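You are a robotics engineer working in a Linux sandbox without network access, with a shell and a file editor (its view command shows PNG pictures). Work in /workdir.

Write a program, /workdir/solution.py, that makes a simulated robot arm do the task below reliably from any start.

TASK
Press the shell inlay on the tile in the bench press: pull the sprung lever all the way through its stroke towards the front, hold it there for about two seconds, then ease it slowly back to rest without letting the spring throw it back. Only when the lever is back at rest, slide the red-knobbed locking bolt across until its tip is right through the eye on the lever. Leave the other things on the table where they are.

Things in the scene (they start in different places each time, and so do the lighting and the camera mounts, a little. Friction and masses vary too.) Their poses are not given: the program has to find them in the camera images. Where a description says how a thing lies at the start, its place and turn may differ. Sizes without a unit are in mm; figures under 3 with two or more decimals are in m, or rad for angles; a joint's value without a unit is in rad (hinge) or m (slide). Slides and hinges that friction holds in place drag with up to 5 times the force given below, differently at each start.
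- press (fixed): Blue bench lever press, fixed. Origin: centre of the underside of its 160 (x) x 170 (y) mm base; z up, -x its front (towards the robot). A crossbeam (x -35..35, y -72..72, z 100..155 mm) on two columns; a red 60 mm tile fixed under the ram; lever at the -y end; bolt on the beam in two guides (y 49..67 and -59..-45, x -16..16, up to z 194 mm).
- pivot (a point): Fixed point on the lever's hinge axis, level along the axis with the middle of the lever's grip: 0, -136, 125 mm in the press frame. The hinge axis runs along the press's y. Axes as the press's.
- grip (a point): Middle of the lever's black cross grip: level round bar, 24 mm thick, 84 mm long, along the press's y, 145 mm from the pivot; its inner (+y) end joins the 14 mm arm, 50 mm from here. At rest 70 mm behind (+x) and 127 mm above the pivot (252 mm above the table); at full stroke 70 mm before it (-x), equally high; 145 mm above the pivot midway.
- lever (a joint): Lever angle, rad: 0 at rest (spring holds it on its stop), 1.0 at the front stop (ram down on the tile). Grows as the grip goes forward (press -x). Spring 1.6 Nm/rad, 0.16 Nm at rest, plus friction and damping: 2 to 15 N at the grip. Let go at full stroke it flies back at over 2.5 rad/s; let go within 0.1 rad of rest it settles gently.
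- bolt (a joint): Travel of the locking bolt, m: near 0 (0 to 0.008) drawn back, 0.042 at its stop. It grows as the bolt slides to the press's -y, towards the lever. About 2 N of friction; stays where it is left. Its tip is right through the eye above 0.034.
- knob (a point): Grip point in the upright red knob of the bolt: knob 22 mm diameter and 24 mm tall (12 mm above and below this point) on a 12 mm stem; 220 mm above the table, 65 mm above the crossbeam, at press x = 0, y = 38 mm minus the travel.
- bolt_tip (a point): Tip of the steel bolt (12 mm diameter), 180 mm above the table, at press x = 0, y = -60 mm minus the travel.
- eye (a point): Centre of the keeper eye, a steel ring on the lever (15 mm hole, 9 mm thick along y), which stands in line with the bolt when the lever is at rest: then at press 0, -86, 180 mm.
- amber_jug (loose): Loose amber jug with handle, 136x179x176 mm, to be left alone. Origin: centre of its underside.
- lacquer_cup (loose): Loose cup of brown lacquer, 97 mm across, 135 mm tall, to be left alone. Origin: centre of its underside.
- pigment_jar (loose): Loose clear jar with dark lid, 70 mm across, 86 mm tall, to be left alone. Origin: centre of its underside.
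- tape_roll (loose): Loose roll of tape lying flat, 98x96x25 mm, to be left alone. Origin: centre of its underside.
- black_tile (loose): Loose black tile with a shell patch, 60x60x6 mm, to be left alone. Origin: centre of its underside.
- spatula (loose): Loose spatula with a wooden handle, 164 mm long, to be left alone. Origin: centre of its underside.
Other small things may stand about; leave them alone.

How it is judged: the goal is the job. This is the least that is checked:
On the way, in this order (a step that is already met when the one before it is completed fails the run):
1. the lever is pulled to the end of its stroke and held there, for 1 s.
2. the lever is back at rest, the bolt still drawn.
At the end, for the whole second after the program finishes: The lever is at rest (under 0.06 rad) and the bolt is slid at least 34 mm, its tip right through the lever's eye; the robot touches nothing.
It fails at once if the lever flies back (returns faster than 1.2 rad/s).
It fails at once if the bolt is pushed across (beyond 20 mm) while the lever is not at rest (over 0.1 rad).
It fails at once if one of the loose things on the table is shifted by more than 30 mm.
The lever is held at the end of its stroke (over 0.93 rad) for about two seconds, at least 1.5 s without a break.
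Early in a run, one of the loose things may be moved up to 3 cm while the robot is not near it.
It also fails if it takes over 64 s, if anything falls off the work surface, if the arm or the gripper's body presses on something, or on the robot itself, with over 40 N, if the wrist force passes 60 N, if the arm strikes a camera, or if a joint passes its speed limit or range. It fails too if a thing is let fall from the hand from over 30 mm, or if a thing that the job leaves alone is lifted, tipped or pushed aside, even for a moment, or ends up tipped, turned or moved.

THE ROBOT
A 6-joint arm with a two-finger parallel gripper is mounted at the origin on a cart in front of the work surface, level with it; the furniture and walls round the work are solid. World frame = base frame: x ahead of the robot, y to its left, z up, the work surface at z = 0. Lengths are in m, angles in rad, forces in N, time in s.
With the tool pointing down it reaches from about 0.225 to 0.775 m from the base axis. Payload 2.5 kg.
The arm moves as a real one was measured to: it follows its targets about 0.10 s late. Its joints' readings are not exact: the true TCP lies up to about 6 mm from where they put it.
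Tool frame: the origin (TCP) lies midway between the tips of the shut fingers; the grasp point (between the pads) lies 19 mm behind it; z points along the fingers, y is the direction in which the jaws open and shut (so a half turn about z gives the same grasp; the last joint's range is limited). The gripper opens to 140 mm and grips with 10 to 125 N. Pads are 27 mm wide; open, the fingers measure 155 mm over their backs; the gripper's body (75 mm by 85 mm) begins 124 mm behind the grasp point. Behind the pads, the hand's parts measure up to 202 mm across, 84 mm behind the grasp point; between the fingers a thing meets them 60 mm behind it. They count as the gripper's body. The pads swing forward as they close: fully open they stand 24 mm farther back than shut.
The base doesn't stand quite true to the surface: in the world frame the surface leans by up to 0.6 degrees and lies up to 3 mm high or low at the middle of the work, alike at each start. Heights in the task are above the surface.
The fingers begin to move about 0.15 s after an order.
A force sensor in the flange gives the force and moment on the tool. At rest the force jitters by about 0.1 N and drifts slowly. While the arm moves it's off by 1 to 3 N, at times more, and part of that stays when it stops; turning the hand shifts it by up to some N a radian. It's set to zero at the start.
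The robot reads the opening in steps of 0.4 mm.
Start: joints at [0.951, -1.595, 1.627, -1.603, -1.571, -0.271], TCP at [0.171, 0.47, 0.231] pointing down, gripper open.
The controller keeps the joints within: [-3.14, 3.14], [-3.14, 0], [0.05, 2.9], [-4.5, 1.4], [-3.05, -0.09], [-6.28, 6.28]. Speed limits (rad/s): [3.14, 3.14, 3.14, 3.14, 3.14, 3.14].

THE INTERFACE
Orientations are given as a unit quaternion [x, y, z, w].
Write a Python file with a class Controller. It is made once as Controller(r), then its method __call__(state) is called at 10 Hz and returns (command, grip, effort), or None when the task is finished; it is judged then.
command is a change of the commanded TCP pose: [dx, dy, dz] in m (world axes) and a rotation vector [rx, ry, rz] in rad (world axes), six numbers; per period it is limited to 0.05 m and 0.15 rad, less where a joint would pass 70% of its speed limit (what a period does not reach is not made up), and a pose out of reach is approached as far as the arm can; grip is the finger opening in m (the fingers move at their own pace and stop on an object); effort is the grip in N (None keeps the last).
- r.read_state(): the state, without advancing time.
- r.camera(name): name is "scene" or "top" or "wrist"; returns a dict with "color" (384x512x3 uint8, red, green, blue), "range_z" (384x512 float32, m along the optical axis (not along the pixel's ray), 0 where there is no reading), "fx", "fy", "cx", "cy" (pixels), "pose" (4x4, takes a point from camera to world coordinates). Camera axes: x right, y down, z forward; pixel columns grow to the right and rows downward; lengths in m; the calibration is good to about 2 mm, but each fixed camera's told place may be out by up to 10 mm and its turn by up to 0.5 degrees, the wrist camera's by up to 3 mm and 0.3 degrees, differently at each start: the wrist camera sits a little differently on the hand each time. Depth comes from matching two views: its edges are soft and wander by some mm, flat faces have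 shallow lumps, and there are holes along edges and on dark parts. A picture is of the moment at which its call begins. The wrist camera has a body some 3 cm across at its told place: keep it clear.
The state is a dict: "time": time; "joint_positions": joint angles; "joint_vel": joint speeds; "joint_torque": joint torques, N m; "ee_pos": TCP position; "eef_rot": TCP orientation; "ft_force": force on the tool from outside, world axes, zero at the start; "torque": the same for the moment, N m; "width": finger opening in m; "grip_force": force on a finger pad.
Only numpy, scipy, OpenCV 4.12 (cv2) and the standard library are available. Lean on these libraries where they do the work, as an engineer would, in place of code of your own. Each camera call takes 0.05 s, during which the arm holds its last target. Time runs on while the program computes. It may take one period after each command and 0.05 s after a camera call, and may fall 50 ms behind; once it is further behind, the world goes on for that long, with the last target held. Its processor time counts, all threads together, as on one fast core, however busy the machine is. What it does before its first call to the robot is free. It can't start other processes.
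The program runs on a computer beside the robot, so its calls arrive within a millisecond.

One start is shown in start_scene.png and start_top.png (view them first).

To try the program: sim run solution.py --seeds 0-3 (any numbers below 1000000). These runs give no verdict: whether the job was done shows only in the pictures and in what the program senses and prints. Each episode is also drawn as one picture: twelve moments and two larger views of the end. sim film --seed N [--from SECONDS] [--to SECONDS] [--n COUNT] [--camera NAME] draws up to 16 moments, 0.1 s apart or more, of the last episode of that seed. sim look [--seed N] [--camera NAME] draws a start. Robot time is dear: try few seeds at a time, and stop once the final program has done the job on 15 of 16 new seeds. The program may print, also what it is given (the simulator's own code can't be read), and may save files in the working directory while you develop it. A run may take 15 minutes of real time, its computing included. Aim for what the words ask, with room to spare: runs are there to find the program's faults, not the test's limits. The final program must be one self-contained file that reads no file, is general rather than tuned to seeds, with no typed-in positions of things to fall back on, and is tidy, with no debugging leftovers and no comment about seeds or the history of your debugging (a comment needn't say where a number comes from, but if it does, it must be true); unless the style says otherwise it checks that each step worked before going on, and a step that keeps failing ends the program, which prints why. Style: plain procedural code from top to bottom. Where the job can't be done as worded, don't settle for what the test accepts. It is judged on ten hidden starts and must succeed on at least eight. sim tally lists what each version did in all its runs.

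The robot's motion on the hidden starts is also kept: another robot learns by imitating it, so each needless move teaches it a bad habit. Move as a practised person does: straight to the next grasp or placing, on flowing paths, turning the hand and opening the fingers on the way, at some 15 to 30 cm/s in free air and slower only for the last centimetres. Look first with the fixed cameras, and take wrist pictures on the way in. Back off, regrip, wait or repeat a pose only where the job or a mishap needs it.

View /workdir/start_scene.png

View /workdir/start_top.png

```bash
cd /workdir; ls -la; sim --help; sim run --help; sim look --help; sim film --help; python3 -c "import numpy,scipy,cv2;print(numpy.__version__,scipy.__version__,cv2.__version__)"; nproc; pip list 2>/dev/null
```

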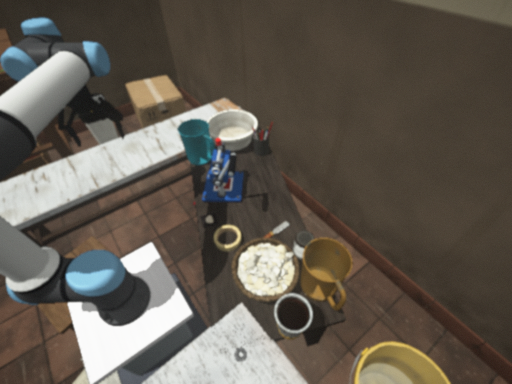

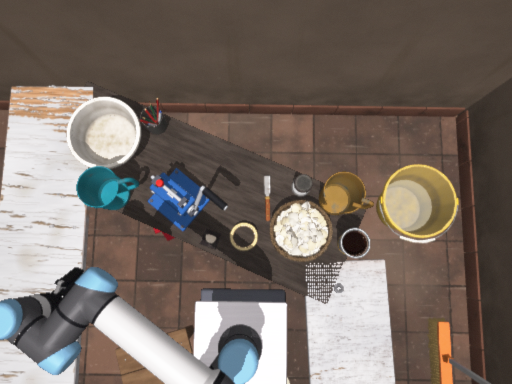

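```text
total 564
drwxr-xr-x  3 agent agent   4096 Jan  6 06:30 .
drwxr-xr-x 23 root  root    4096 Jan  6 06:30 ..
drwxr-xr-x  2 agent agent   4096 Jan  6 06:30 pics
-rw-r--r--  1 agent agent 292114 Jan  1  1970 start_scene.png
-rw-r--r--  1 agent agent 268482 Jan  1  1970 start_top.png
usage: sim [-h] {run,look,film,tally} ...

positional arguments:
  {run,look,film,tally}

options:
  -h, --help            show this help message and exit
usage: sim run [-h] [--seeds SEEDS] [--film] program

positional arguments:
  program

options:
  -h, --help     show this help message and exit
  --seeds SEEDS
  --film
usage: sim look [-h] [--seed SEED] [--camera CAMERA]

options:
  -h, --help       show this help message and exit
  --seed SEED
  --camera CAMERA
usage: sim film [-h] [--seed SEED] [--from START] [--to STOP] [--n N]
                [--camera CAMERA]

options:
  -h, --help       show this help message and exit
  --seed SEED
  --from START
  --to STOP
  --n N
  --camera CAMERA
2.3.5 1.16.1 4.12.0
4
```

```bash
cd /workdir; for s in 1 2 3 4; do sim look --seed $s; done; sim look --seed 1 --camera wrist; ls pics; python3 -c "import matplotlib, PIL"
```

```text
picture: /workdir/pics/look_1.png
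picture: /workdir/pics/look_2.png
picture: /workdir/pics/look_3.png
picture: /workdir/pics/look_4.png
picture: /workdir/pics/look_5.png
look_1.png
look_2.png
look_3.png
look_4.png
look_5.png
Traceback (most recent call last):
  File "<string>", line 1, in <module>
    import matplotlib, PIL
ModuleNotFoundError: No module named 'matplotlib'
```

View /workdir/pics/look_1.png

View /workdir/pics/look_2.png

View /workdir/pics/look_3.png

View /workdir/pics/look_5.png

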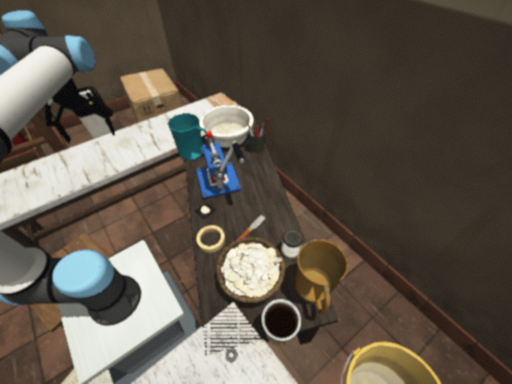

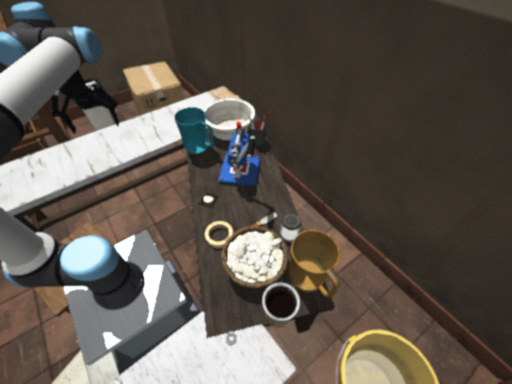

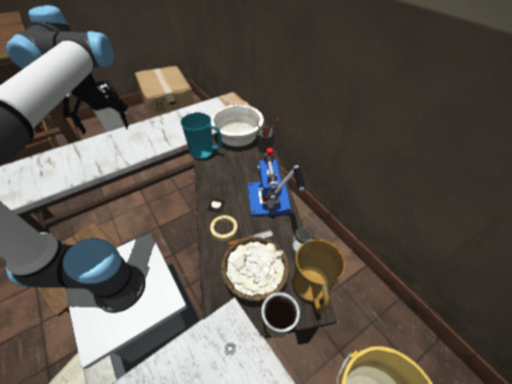

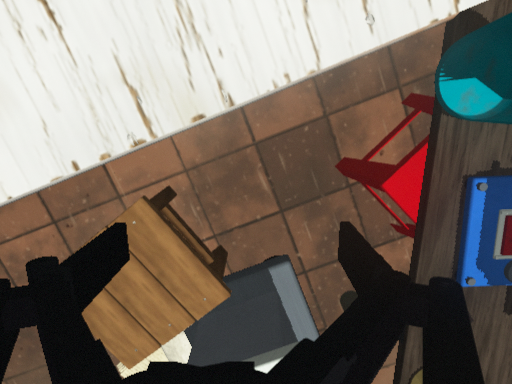

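```bash
cd /workdir; mkdir -p data dev; cat > dev/dump.py <<'E'
import numpy as np, pickle, os, glob
class Controller:
    def __init__(s,r): s.r=r
    def __call__(s,st):
        d={n:s.r.camera(n) for n in ("top","scene","wrist")}
        d['state']=st
        k=len(glob.glob('/workdir/data/start_*.pkl'))
        import time
        pickle.dump(d,open('/workdir/data/start_%d.pkl'%time.time_ns(),'wb'))
        np.set_printoptions(precision=4,suppress=True)
        print(st)
        for n in ("top","scene","wrist"): print(n,d[n]['fx'],d[n]['fy'],d[n]['cx'],d[n]['cy'],'\n',d[n]['pose'])
        return None
E
sim run dev/dump.py --seeds 0-0; ls data
```

```text
seed 0: ran (1.45 s)
  peaks (forces smoothed over 0.04 s; joint_speed as a share of its limit): {'wrist_N': 0.02, 'joint_speed': 0.0}
  printed:
    {'time': 0.0, 'joint_positions': array([ 0.9507, -1.5945,  1.6272, -1.6035, -1.5708, -0.2713]), 'joint_vel': array([ 0.0013, -0.0007, -0.0029, -0.0009, -0.0021,  0.    ]), 'joint_torque': array([ -0.2252, -22.0595, -23.7451,  -2.7059,  -0.0226,   0.013 ]), 'ee_pos': array([0.1709, 0.4699, 0.2312]), 'eef_rot': array([ 0.8191,  0.5737, -0.    ,  0.    ]), 'ft_force': array([0., 0., 0.]), 'torque': array([-0.0001, -0.0009,  0.0006]), 'grip_force': 0.0, 'width': 0.13986}
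    top 410.49877975608365 410.49877975608365 251.45459767570378 194.6588342847761 
     [[-0.0002 -0.989   0.1479  0.3301]
     [-1.     -0.0007 -0.0063 -0.0222]
     [ 0.0063 -0.1479 -0.989   1.4636]
     [ 0.      0.      0.      1.    ]]
    scene 268.6171167531622 268.6171167531622 258.6536733511779 195.2613582731685 
     [[ 0.798  -0.4789  0.3659  0.17  ]
     [-0.6019 -0.6031  0.5234 -0.5245]
     [-0.03   -0.6379 -0.7695  0.8458]
     [ 0.      0.      0.      1.    ]]
    wrist 319.4872967109366 319.4872967109366 258.30884612753636 193.8972934192067 
     [[ 0.9402 -0.3307 -0.0819  0.2118]
     [-0.3406 -0.9134 -0.2229  0.539 ]
     [-0.0011  0.2375 -0.9714  0.4553]
     [ 0.      0.      0.      1.    ]]
1 run
start_1799217101494267895.pkl
```

```bash
cd /workdir; sed -i '/print(/d' dev/dump.py; sed -i '/for n in ("top","scene","wrist"): print/d' dev/dump.py; sim run dev/dump.py --seeds 1-11 | grep -c ran; ls data; cat > dev/v.py <<'E'
import pickle,glob,cv2,numpy as np
fs=sorted(glob.glob('data/start_*.pkl'))
ims=[]
for f in fs:
    d=pickle.load(open(f,'rb'))
    ims.append(cv2.resize(d['top']['color'][70:320,50:400,::-1],None,fx=1.4,fy=1.4,interpolation=cv2.INTER_CUBIC))
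cv2.imwrite('pics/a.png',np.vstack([np.hstack(ims[i:i+3]) for i in range(0,12,3)]))
E
python3 dev/v.py
```

View /workdir/pics/a.png

```text
11
start_1799217101494267895.pkl
start_1799217123453662999.pkl
start_1799217123537871977.pkl
start_1799217123560043561.pkl
start_1799217124085490840.pkl
start_1799217140858698448.pkl
start_1799217140991773065.pkl
start_1799217141674812170.pkl
start_1799217144560541040.pkl
start_1799217149680990945.pkl
start_1799217149714611583.pkl
start_1799217150920660095.pkl
```

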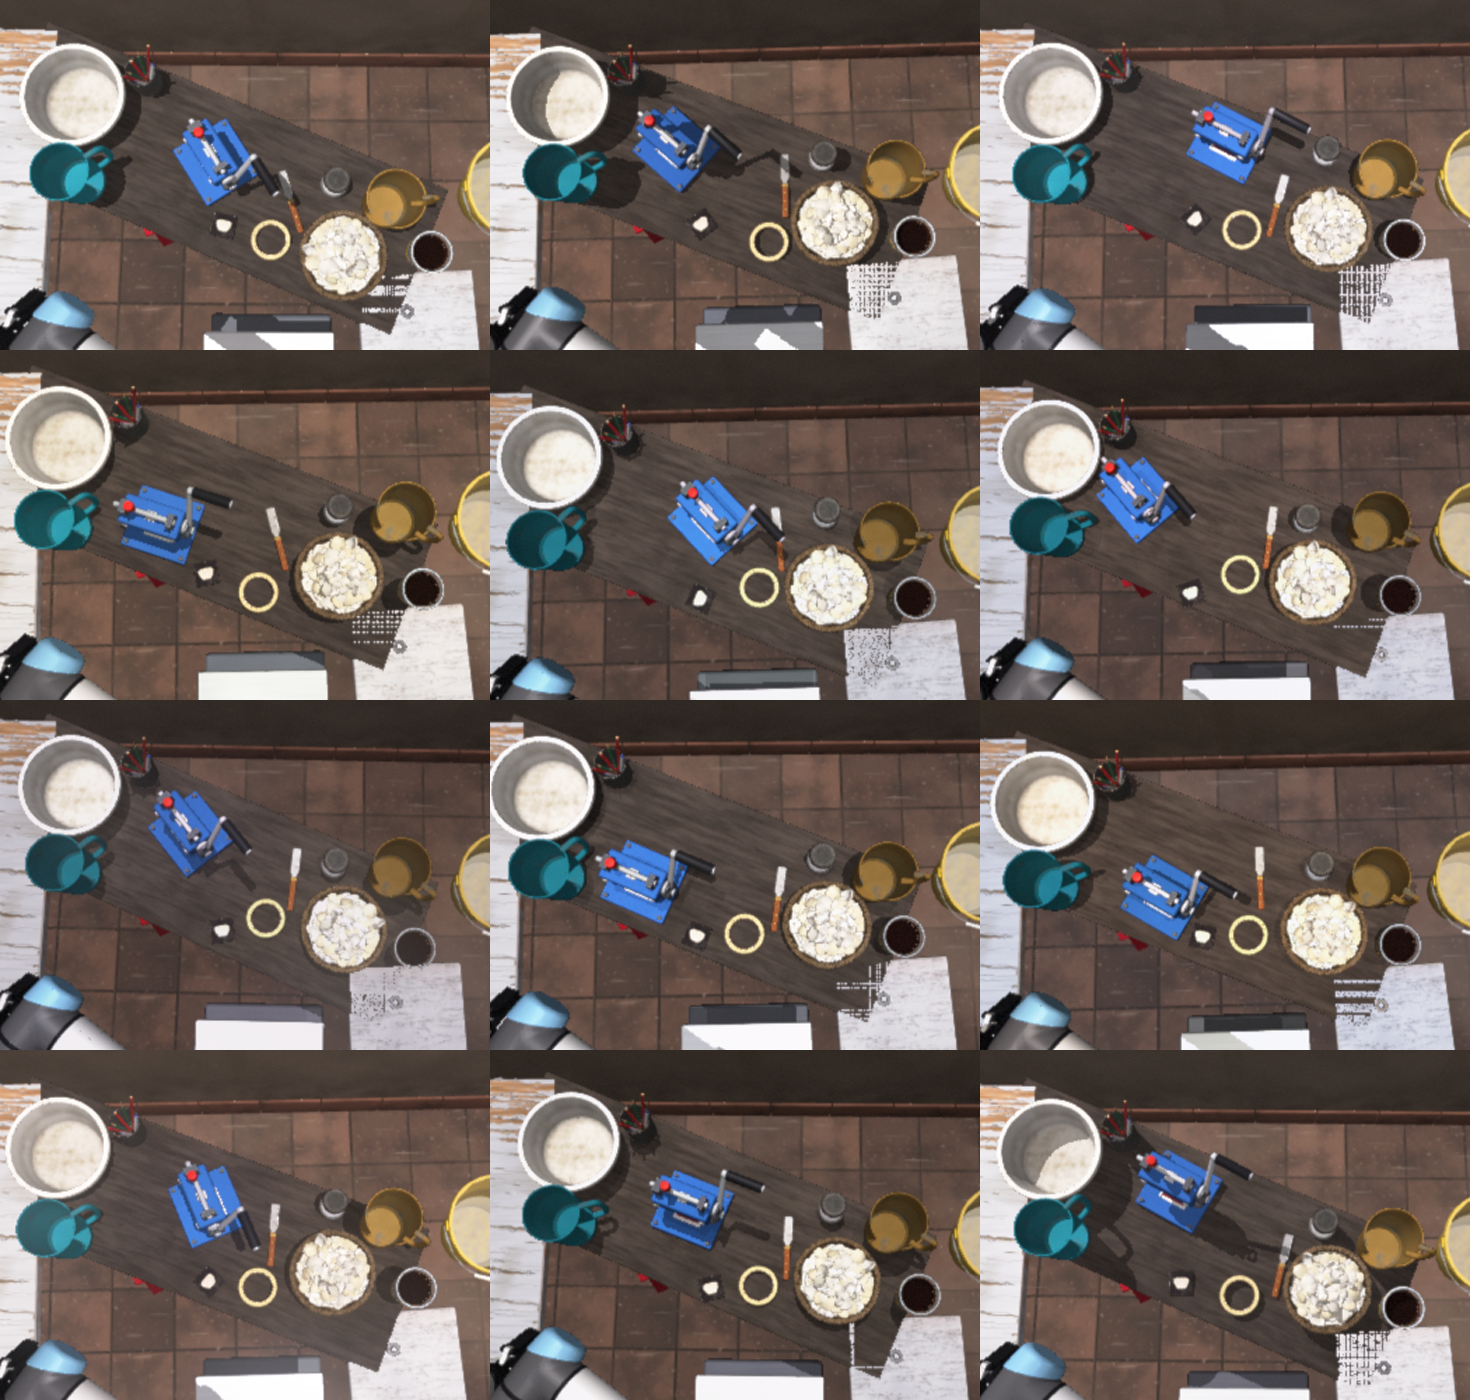

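```bash
cd /workdir; cat > dev/u.py <<'E'
import pickle,glob,cv2,numpy as np
def cloud(c):
    z=c['range_z'];v,u=np.mgrid[:z.shape[0],:z.shape[1]]
    P=np.stack([(u-c['cx'])/c['fx']*z,(v-c['cy'])/c['fy']*z,z],-1)
    return P@c['pose'][:3,:3].T+c['pose'][:3,3], z>0
def hcol(P,ok,lo=-0.02,hi=0.3):
    h=cv2.applyColorMap(np.clip((P[...,2]-lo)/(hi-lo)*255,0,255).astype(np.uint8),cv2.COLORMAP_TURBO);h[~ok]=0;return h
E
cat > dev/v2.py <<'E'
from u import *
fs=sorted(glob.glob('data/start_*.pkl'))
rows=[]
for f in (fs[0],fs[3],fs[5]):
    d=pickle.load(open(f,'rb'));row=[]
    for n in ('top','scene'):
        c=d[n];P,ok=cloud(c)
        hsv=cv2.cvtColor(c['color'],cv2.COLOR_RGB2HSV)
        m=(hsv[...,0]>103)&(hsv[...,0]<120)&(hsv[...,1]>150)&ok&(P[...,2]<.2)&(P[...,2]>-.03)&(P[...,0]>.3)
        v,u=np.nonzero(m);v=int(np.median(v));u=int(np.median(u));print(n,np.median(P[m],0),m.sum())
        for im in (c['color'][...,::-1],hcol(P,ok)):
            row.append(cv2.resize(im[v-55:v+45,u-45:u+55],None,fx=4,fy=4,interpolation=cv2.INTER_NEAREST))
    rows.append(np.hstack(row))
cv2.imwrite('pics/a.png',np.vstack(rows))
E
python3 dev/v2.py
```

View /workdir/pics/a.png

```text
top [0.57625335 0.1363106  0.02700016] 1393
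scene [0.56809035 0.10605652 0.02671632] 527
top [0.49377506 0.25743286 0.01904807] 1474
scene [0.49818804 0.22103288 0.01677756] 786
top [0.59630739 0.26783119 0.02034556] 1375
scene [0.58347671 0.2378744  0.01509881] 568
```

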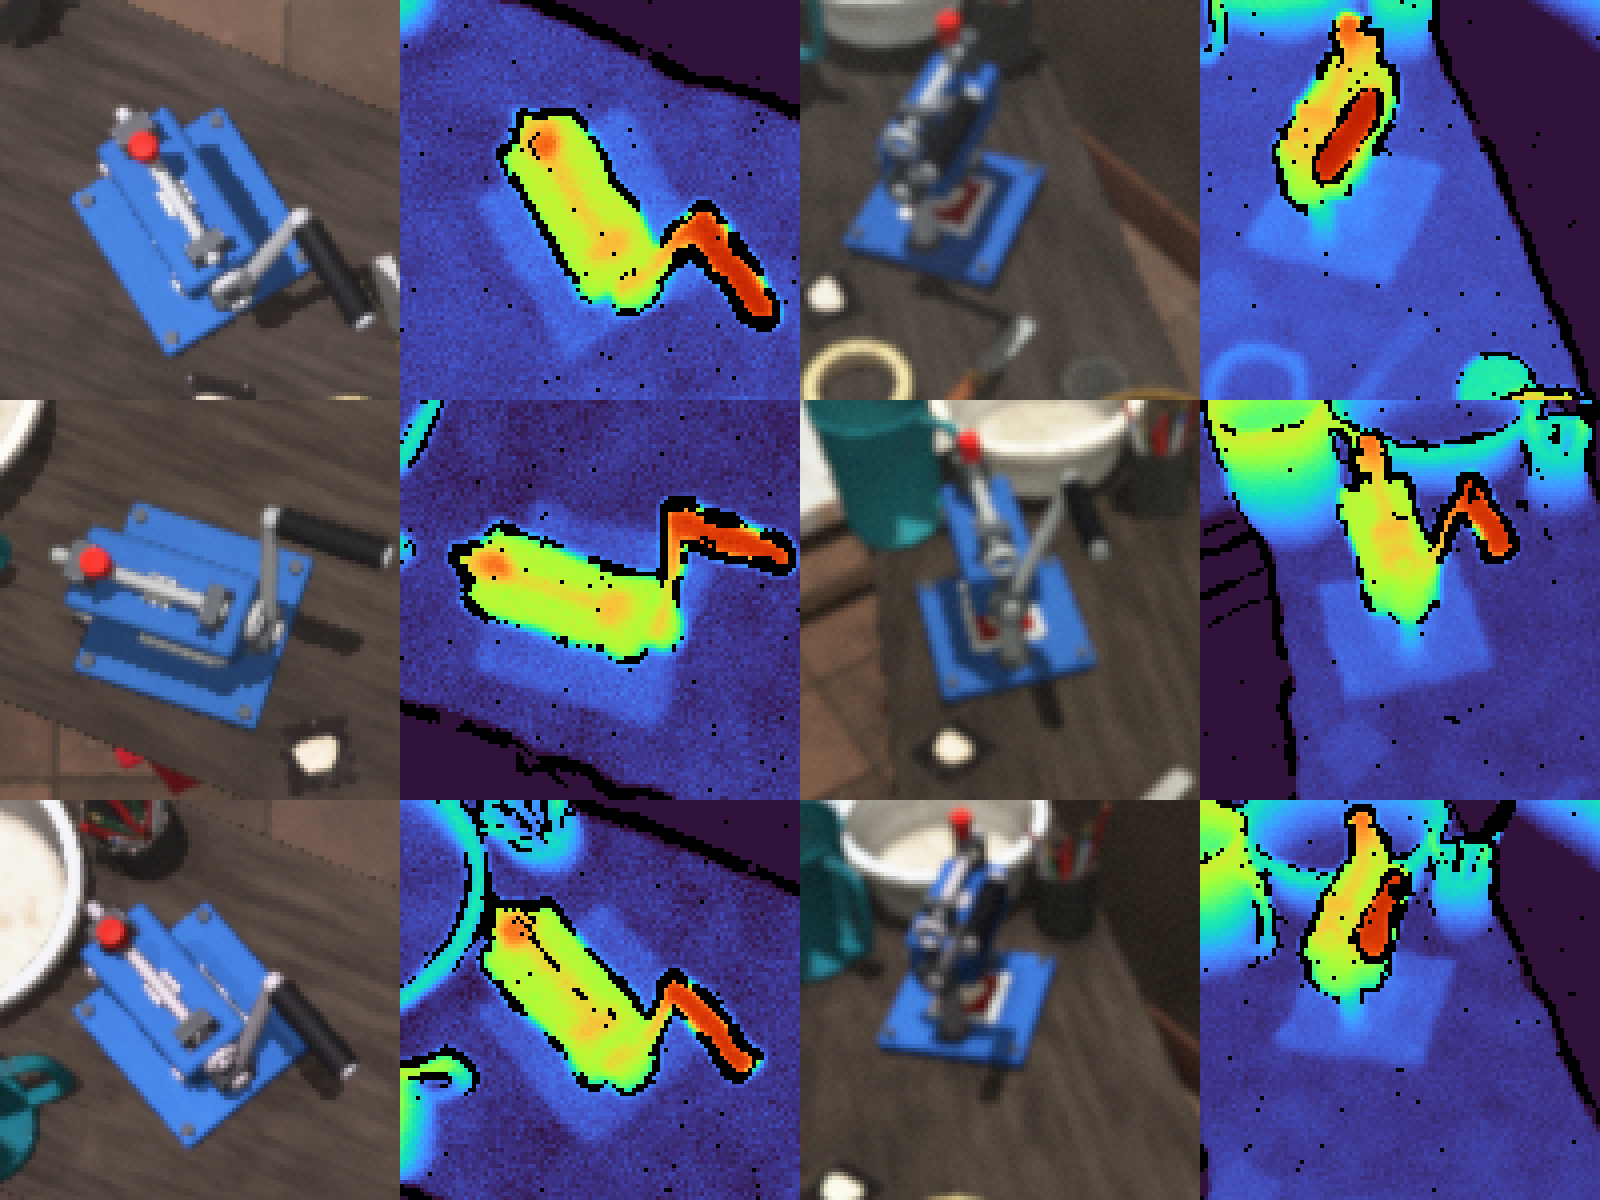

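```bash
cd /workdir; cat > dev/perc.py <<'E'
import numpy as np, cv2
from scipy.optimize import least_squares
from scipy.spatial.transform import Rotation
def cloud(c):
    z=c['range_z'];v,u=np.mgrid[:z.shape[0],:z.shape[1]]
    P=np.stack([(u-c['cx'])/c['fx']*z,(v-c['cy'])/c['fy']*z,z],-1)
    return P@c['pose'][:3,:3].T+c['pose'][:3,3], z>0
def Rz(a): return Rotation.from_euler('z',a).as_matrix()
def coarse(c):
    P,ok=cloud(c); hsv=cv2.cvtColor(c['color'],cv2.COLOR_RGB2HSV);h,s,v=[hsv[...,i] for i in range(3)]
    z=P[...,2]
    blue=ok&(h>103)&(h<122)&(s>130)&(z>.125)&(z<.185)
    n,lab,st,_=cv2.connectedComponentsWithStats(cv2.dilate(blue.astype(np.uint8),np.ones((7,7),np.uint8)))
    k=1+np.argmax(st[1:,4]); B=P[blue&(lab==k)]
    (cx,cy),wh,_=cv2.minAreaRect(B[:,:2].astype(np.float32)); cen=np.array([cx,cy])
    d=np.linalg.norm(P[...,:2]-cen,axis=-1)
    G=P[ok&(d>.11)&(d<.21)&(z>.235)&(z<.285)]
    g=np.median(G,0)[:2]-cen
    yaw=np.arctan2(g[1],g[0])-np.arctan2(-.136,.07)
    red=ok&((h<8)|(h>172))&(s>130)&(d<.07)&(z>.19)
    K=P[red].mean(0)
    return np.r_[cen,np.median(B[:,2])-.155],yaw,wh,len(B),len(G),Rz(yaw).T@(K-np.r_[cen,0]),np.linalg.norm(g)
if __name__=='__main__':
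    import glob,pickle
    np.set_printoptions(precision=4,suppress=True)
    for f in sorted(glob.glob('data/start_*.pkl')):
        d=pickle.load(open(f,'rb')); o=coarse(d['top']); print(o[0],round(np.degrees(o[1]),1),np.array(o[2]),*o[3:])
        P,ok=cloud(d['top']); m=ok&(P[...,0]>.33)&(P[...,0]<.9)&(P[...,1]>.35)&(P[...,1]<.55);print('    tallest',np.percentile(P[m][:,2],99.8))
E
python3 dev/perc.py
```

```text
[ 0.5818  0.1357 -0.    ] -56.5 [0.1414 0.0699] 552 158 [0.0006 0.0358 0.2194] 0.14419821689323656
    tallest 0.1636756186112468
[0.6113 0.2062 0.005 ] -43.5 [0.1478 0.0692] 534 136 [-0.0018  0.035   0.2221] 0.14529872365414323
    tallest 0.17238769574262888
[0.6126 0.0395 0.0023] -27.4 [0.1482 0.0723] 564 119 [-0.0004  0.039   0.2202] 0.1490289201100407
    tallest 0.16555891103037443
[ 0.513   0.249  -0.0057] -18.1 [0.1701 0.086 ] 522 123 [-0.0013  0.0476  0.212 ] 0.1413638881178138
    tallest 0.15697594975079243
[ 0.5668  0.0993 -0.0076] -49.0 [0.1485 0.0666] 541 132 [-0.0001  0.035   0.2119] 0.14816674631343985
    tallest 0.15314078707020387
[ 0.6118  0.2699 -0.0051] -49.3 [0.1448 0.069 ] 527 111 [0.001  0.0413 0.2132] 0.14671142190962244
    tallest 0.1580071029623844
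[0.6286 0.1889 0.0001] -50.0 [0.1508 0.0653] 472 142 [-0.0015  0.0314  0.2163] 0.15340704349664858
    tallest 0.16211024669858118
[ 0.5086  0.2496 -0.0042] -23.6 [0.1436 0.0694] 607 154 [-0.0031  0.0413  0.2122] 0.14916535447489634
    tallest 0.15860673247185084
[0.4925 0.1938 0.0022] -29.4 [0.1491 0.0684] 540 145 [0.0012 0.0348 0.2171] 0.14396148720551658
    tallest 0.16399479559970762
[ 0.5818  0.1276 -0.0036] -67.0 [0.1491 0.0688] 509 130 [0.0057 0.0386 0.2159] 0.14768950609967468
    tallest 0.16222411843328746
[ 0.5848  0.1859 -0.0001] -20.8 [0.1495 0.0722] 562 137 [-0.0008  0.034   0.2182] 0.14437461731186046
    tallest 0.1614585334012285
[ 0.6314  0.1745 -0.0073] -27.6 [0.1413 0.0735] 540 130 [0.0025 0.0419 0.211 ] 0.1499209668437587
    tallest 0.15704561813159376
```

```bash
cd /workdir; cat dev/perc.py | sed '/^if __name__/,$d' > dev/t1.py; cat >> dev/t1.py <<'E'
import pickle,time
def run(r):
    st=r.read_state(); log=[]; pics=[]
    top=r.camera('top'); o=coarse(top); org,yaw=o[0],o[1]
    R=Rz(yaw); Rt=np.c_[R[:,1],R[:,0],-R[:,2]]
    p=st['ee_pos'].copy(); q=Rotation.from_quat(st['eef_rot'])
    p0=p.copy();q0=q; dr=(Rotation.from_matrix(Rt)*q0.inv()).as_rotvec()
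    g=org+R@[.07,-.136,.252]
    p3=g+[0,0,.06]; p1=p0+[0.03,-.03,.14]; p2=g+[0,0,.14]+0.15*(p0-g)*[1,1,0]
    N=34
    for i in range(1,N+8):
        t=min(i/N,1); s=t*t*(3-2*t)
        pn=(1-s)**3*p0+3*s*(1-s)**2*p1+3*s*s*(1-s)*p2+s**3*p3
        qn=Rotation.from_rotvec(dr*s)*q0
        st=yield np.r_[pn-p,(qn*q.inv()).as_rotvec()],.07,20
        p,q=pn,qn; log.append((p,st))
        if i in (16,19,22,25,28,N+7): pics.append((r.camera('wrist'),st))
    pickle.dump(dict(top=top,log=log,pics=pics,org=org,yaw=yaw),open('/workdir/data/app_%d.pkl'%time.time_ns(),'wb'))
class Controller:
    def __init__(s,r): s.g=run(r); s.first=True
    def __call__(s,st):
        try:
            if s.first: s.first=False; return next(s.g)
            return s.g.send(st)
        except StopIteration: return None
E
sim run dev/t1.py --seeds 0-2; cat > dev/v3.py <<'E'
from u import *
np.set_printoptions(precision=4,suppress=True,linewidth=200)
fs=sorted(glob.glob('data/app_*.pkl'))
d=pickle.load(open(fs[0],'rb'))
for p,st in d['log']: print(round(st['time'],3),p,st['ee_pos']-p,st['ft_force'].round(1),round(st['width'],4))
ims=[c['color'][...,::-1] for c,_ in d['pics']]; hs=[hcol(*cloud(c)) for c,_ in d['pics']]
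cv2.imwrite('pics/a.png',np.vstack([np.hstack(ims[:3]),np.hstack(hs[:3]),np.hstack(ims[3:]),np.hstack(hs[3:])]))
E
python3 dev/v3.py
```

View /workdir/pics/a.png

```text
seed 0: ran (5.75 s)
  peaks (forces smoothed over 0.04 s; joint_speed as a share of its limit): {'wrist_N': 3.25, 'joint_speed': 0.26}
seed 1: ran (5.75 s)
  peaks (forces smoothed over 0.04 s; joint_speed as a share of its limit): {'wrist_N': 2.96, 'joint_speed': 0.21}
seed 2: ran (5.75 s)
  peaks (forces smoothed over 0.04 s; joint_speed as a share of its limit): {'wrist_N': 3.26, 'joint_speed': 0.23}
seed 0 drawn, picture: /workdir/pics/film_15_0.png
seed 1 drawn, picture: /workdir/pics/film_15_1.png
seed 2 drawn, picture: /workdir/pics/film_15_2.png
3 run
0.15 [0.1711 0.4697 0.2323] [-0.0002  0.0001 -0.0008] [-0.1  0.2 -0.2] 0.1399
0.25 [0.1718 0.4689 0.2353] [-0.0006  0.0006 -0.0025] [-0.2  0.1 -1. ] 0.13
0.35 [0.1732 0.4674 0.2403] [-0.0011  0.0012 -0.0041] [-0.2  1.  -0.5] 0.1051
0.45 [0.1753 0.465  0.2467] [-0.0018  0.002  -0.0056] [ 0.   0.3 -0.5] 0.0801
0.55 [0.1784 0.4613 0.2545] [-0.0026  0.0031 -0.0068] [-0.3  0.5 -1.4] 0.0699
0.65 [0.1827 0.456  0.2634] [-0.0036  0.0045 -0.0077] [-0.2  1.2 -0.3] 0.0699
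0.75 [0.1883 0.4487 0.273 ] [-0.0048  0.0062 -0.0084] [-0.9 -0.   0. ] 0.0699
0.85 [0.1956 0.4392 0.283 ] [-0.0061  0.0081 -0.0089] [ 0.5 -0.3 -0.3] 0.0699
0.95 [0.2045 0.4273 0.2933] [-0.0076  0.0103 -0.0091] [-0.2 -0.3 -0.8] 0.0699
1.05 [0.2152 0.4128 0.3034] [-0.0091  0.0125 -0.009 ] [ 0.4  0.5 -0.3] 0.0699
1.15 [0.2277 0.3958 0.3132] [-0.0106  0.0148 -0.0087] [ 1.2  0.4 -0.3] 0.0699
1.25 [0.2418 0.3763 0.3224] [-0.012   0.0171 -0.0082] [ 0.5  0.3 -0. ] 0.0699
1.35 [0.2575 0.3545 0.3309] [-0.0134  0.0192 -0.0076] [ 0.6  1.  -1.5] 0.0699
1.45 [0.2746 0.3307 0.3384] [-0.0145  0.0211 -0.0067] [ 1.1 -0.9 -0.3] 0.0699
1.55 [0.2928 0.3053 0.3448] [-0.0155  0.0226 -0.0058] [1.4 0.9 0.1] 0.0699
1.65 [0.3118 0.2786 0.3501] [-0.0162  0.0238 -0.0048] [2.1 0.9 0.8] 0.0699
1.8 [0.3312 0.2511 0.3541] [-0.015   0.0218 -0.0031] [ 0.3  1.6 -0.6] 0.0699
1.9 [0.3508 0.2235 0.3568] [-0.0168  0.0247 -0.0025] [ 2.6 -0.5 -0. ] 0.0699
2.0 [0.3702 0.1961 0.3582] [-0.0167  0.0248 -0.0014] [ 2.5 -0.7  0.1] 0.0699
2.15 [0.3889 0.1695 0.3584] [-0.0145  0.0212 -0.0001] [ 0.9  1.5 -0.4] 0.0699
2.25 [0.4068 0.1442 0.3575] [-0.0155  0.0229  0.0008] [ 3.1 -0.7  0.9] 0.0699
2.35 [0.4235 0.1205 0.3554] [-0.0147  0.0217  0.0017] [ 3.3 -1.1 -0.4] 0.0699
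2.5 [0.4388 0.0987 0.3525] [-0.0119  0.0174  0.0023] [ 1.9  0.  -0.1] 0.0699
2.6 [0.4525 0.0792 0.3487] [-0.0121  0.0177  0.0033] [ 3.  -2.  -0.2] 0.0699
2.7 [0.4645 0.0622 0.3444] [-0.0108  0.0158  0.0038] [ 3.6 -0.8 -0.9] 0.0699
2.85 [0.4748 0.0475 0.3396] [-0.0081  0.0117  0.0037] [ 3.3 -1.5  0.8] 0.0699
2.95 [0.4835 0.0353 0.3346] [-0.0077  0.0112  0.0044] [ 4.3 -1.6  0.5] 0.0699
3.05 [0.4905 0.0253 0.3297] [-0.0064  0.0093  0.0044] [ 4.3 -2.7  0.5] 0.0699
3.2 [0.496  0.0175 0.325 ] [-0.0044  0.0062  0.0037] [ 3.4 -1.8  0.4] 0.0699
3.3 [0.5002 0.0116 0.3207] [-0.0039  0.0055  0.0038] [ 4.2 -2.3 -0.4] 0.0699
3.4 [0.5033 0.0073 0.3171] [-0.0029  0.0041  0.0033] [ 3.8 -2.4  0.4] 0.0699
3.5 [0.5053 0.0045 0.3143] [-0.002   0.0028  0.0025] [ 4.6 -1.8 -0.3] 0.0699
3.6 [0.5065 0.0028 0.3126] [-0.0012  0.0017  0.0017] [ 4.1 -2.3 -0.7] 0.0699
3.7 [0.5069 0.0023 0.312 ] [-0.0005  0.0007  0.0007] [ 4.4 -2.3 -0. ] 0.0699
3.8 [0.5069 0.0023 0.312 ] [-0.0001  0.0001  0.    ] [ 4.4 -2.3 -0.1] 0.0699
3.9 [0.5069 0.0023 0.312 ] [-0.  0. -0.] [ 4.4 -2.5 -0.1] 0.0699
4.0 [0.5069 0.0023 0.312 ] [ 0. -0.  0.] [ 4.1 -2.1 -0.1] 0.0699
4.1 [0.5069 0.0023 0.312 ] [-0.  0.  0.] [ 4.2 -2.4  0.1] 0.0699
4.2 [0.5069 0.0023 0.312 ] [0. 0. 0.] [ 4.3 -2.2  0.1] 0.0699
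4.3 [0.5069 0.0023 0.312 ] [-0.  0.  0.] [ 4.3 -2.2  0.1] 0.0699
4.4 [0.5069 0.0023 0.312 ] [-0.  0.  0.] [ 4.2 -2.2  0.2] 0.0699
```

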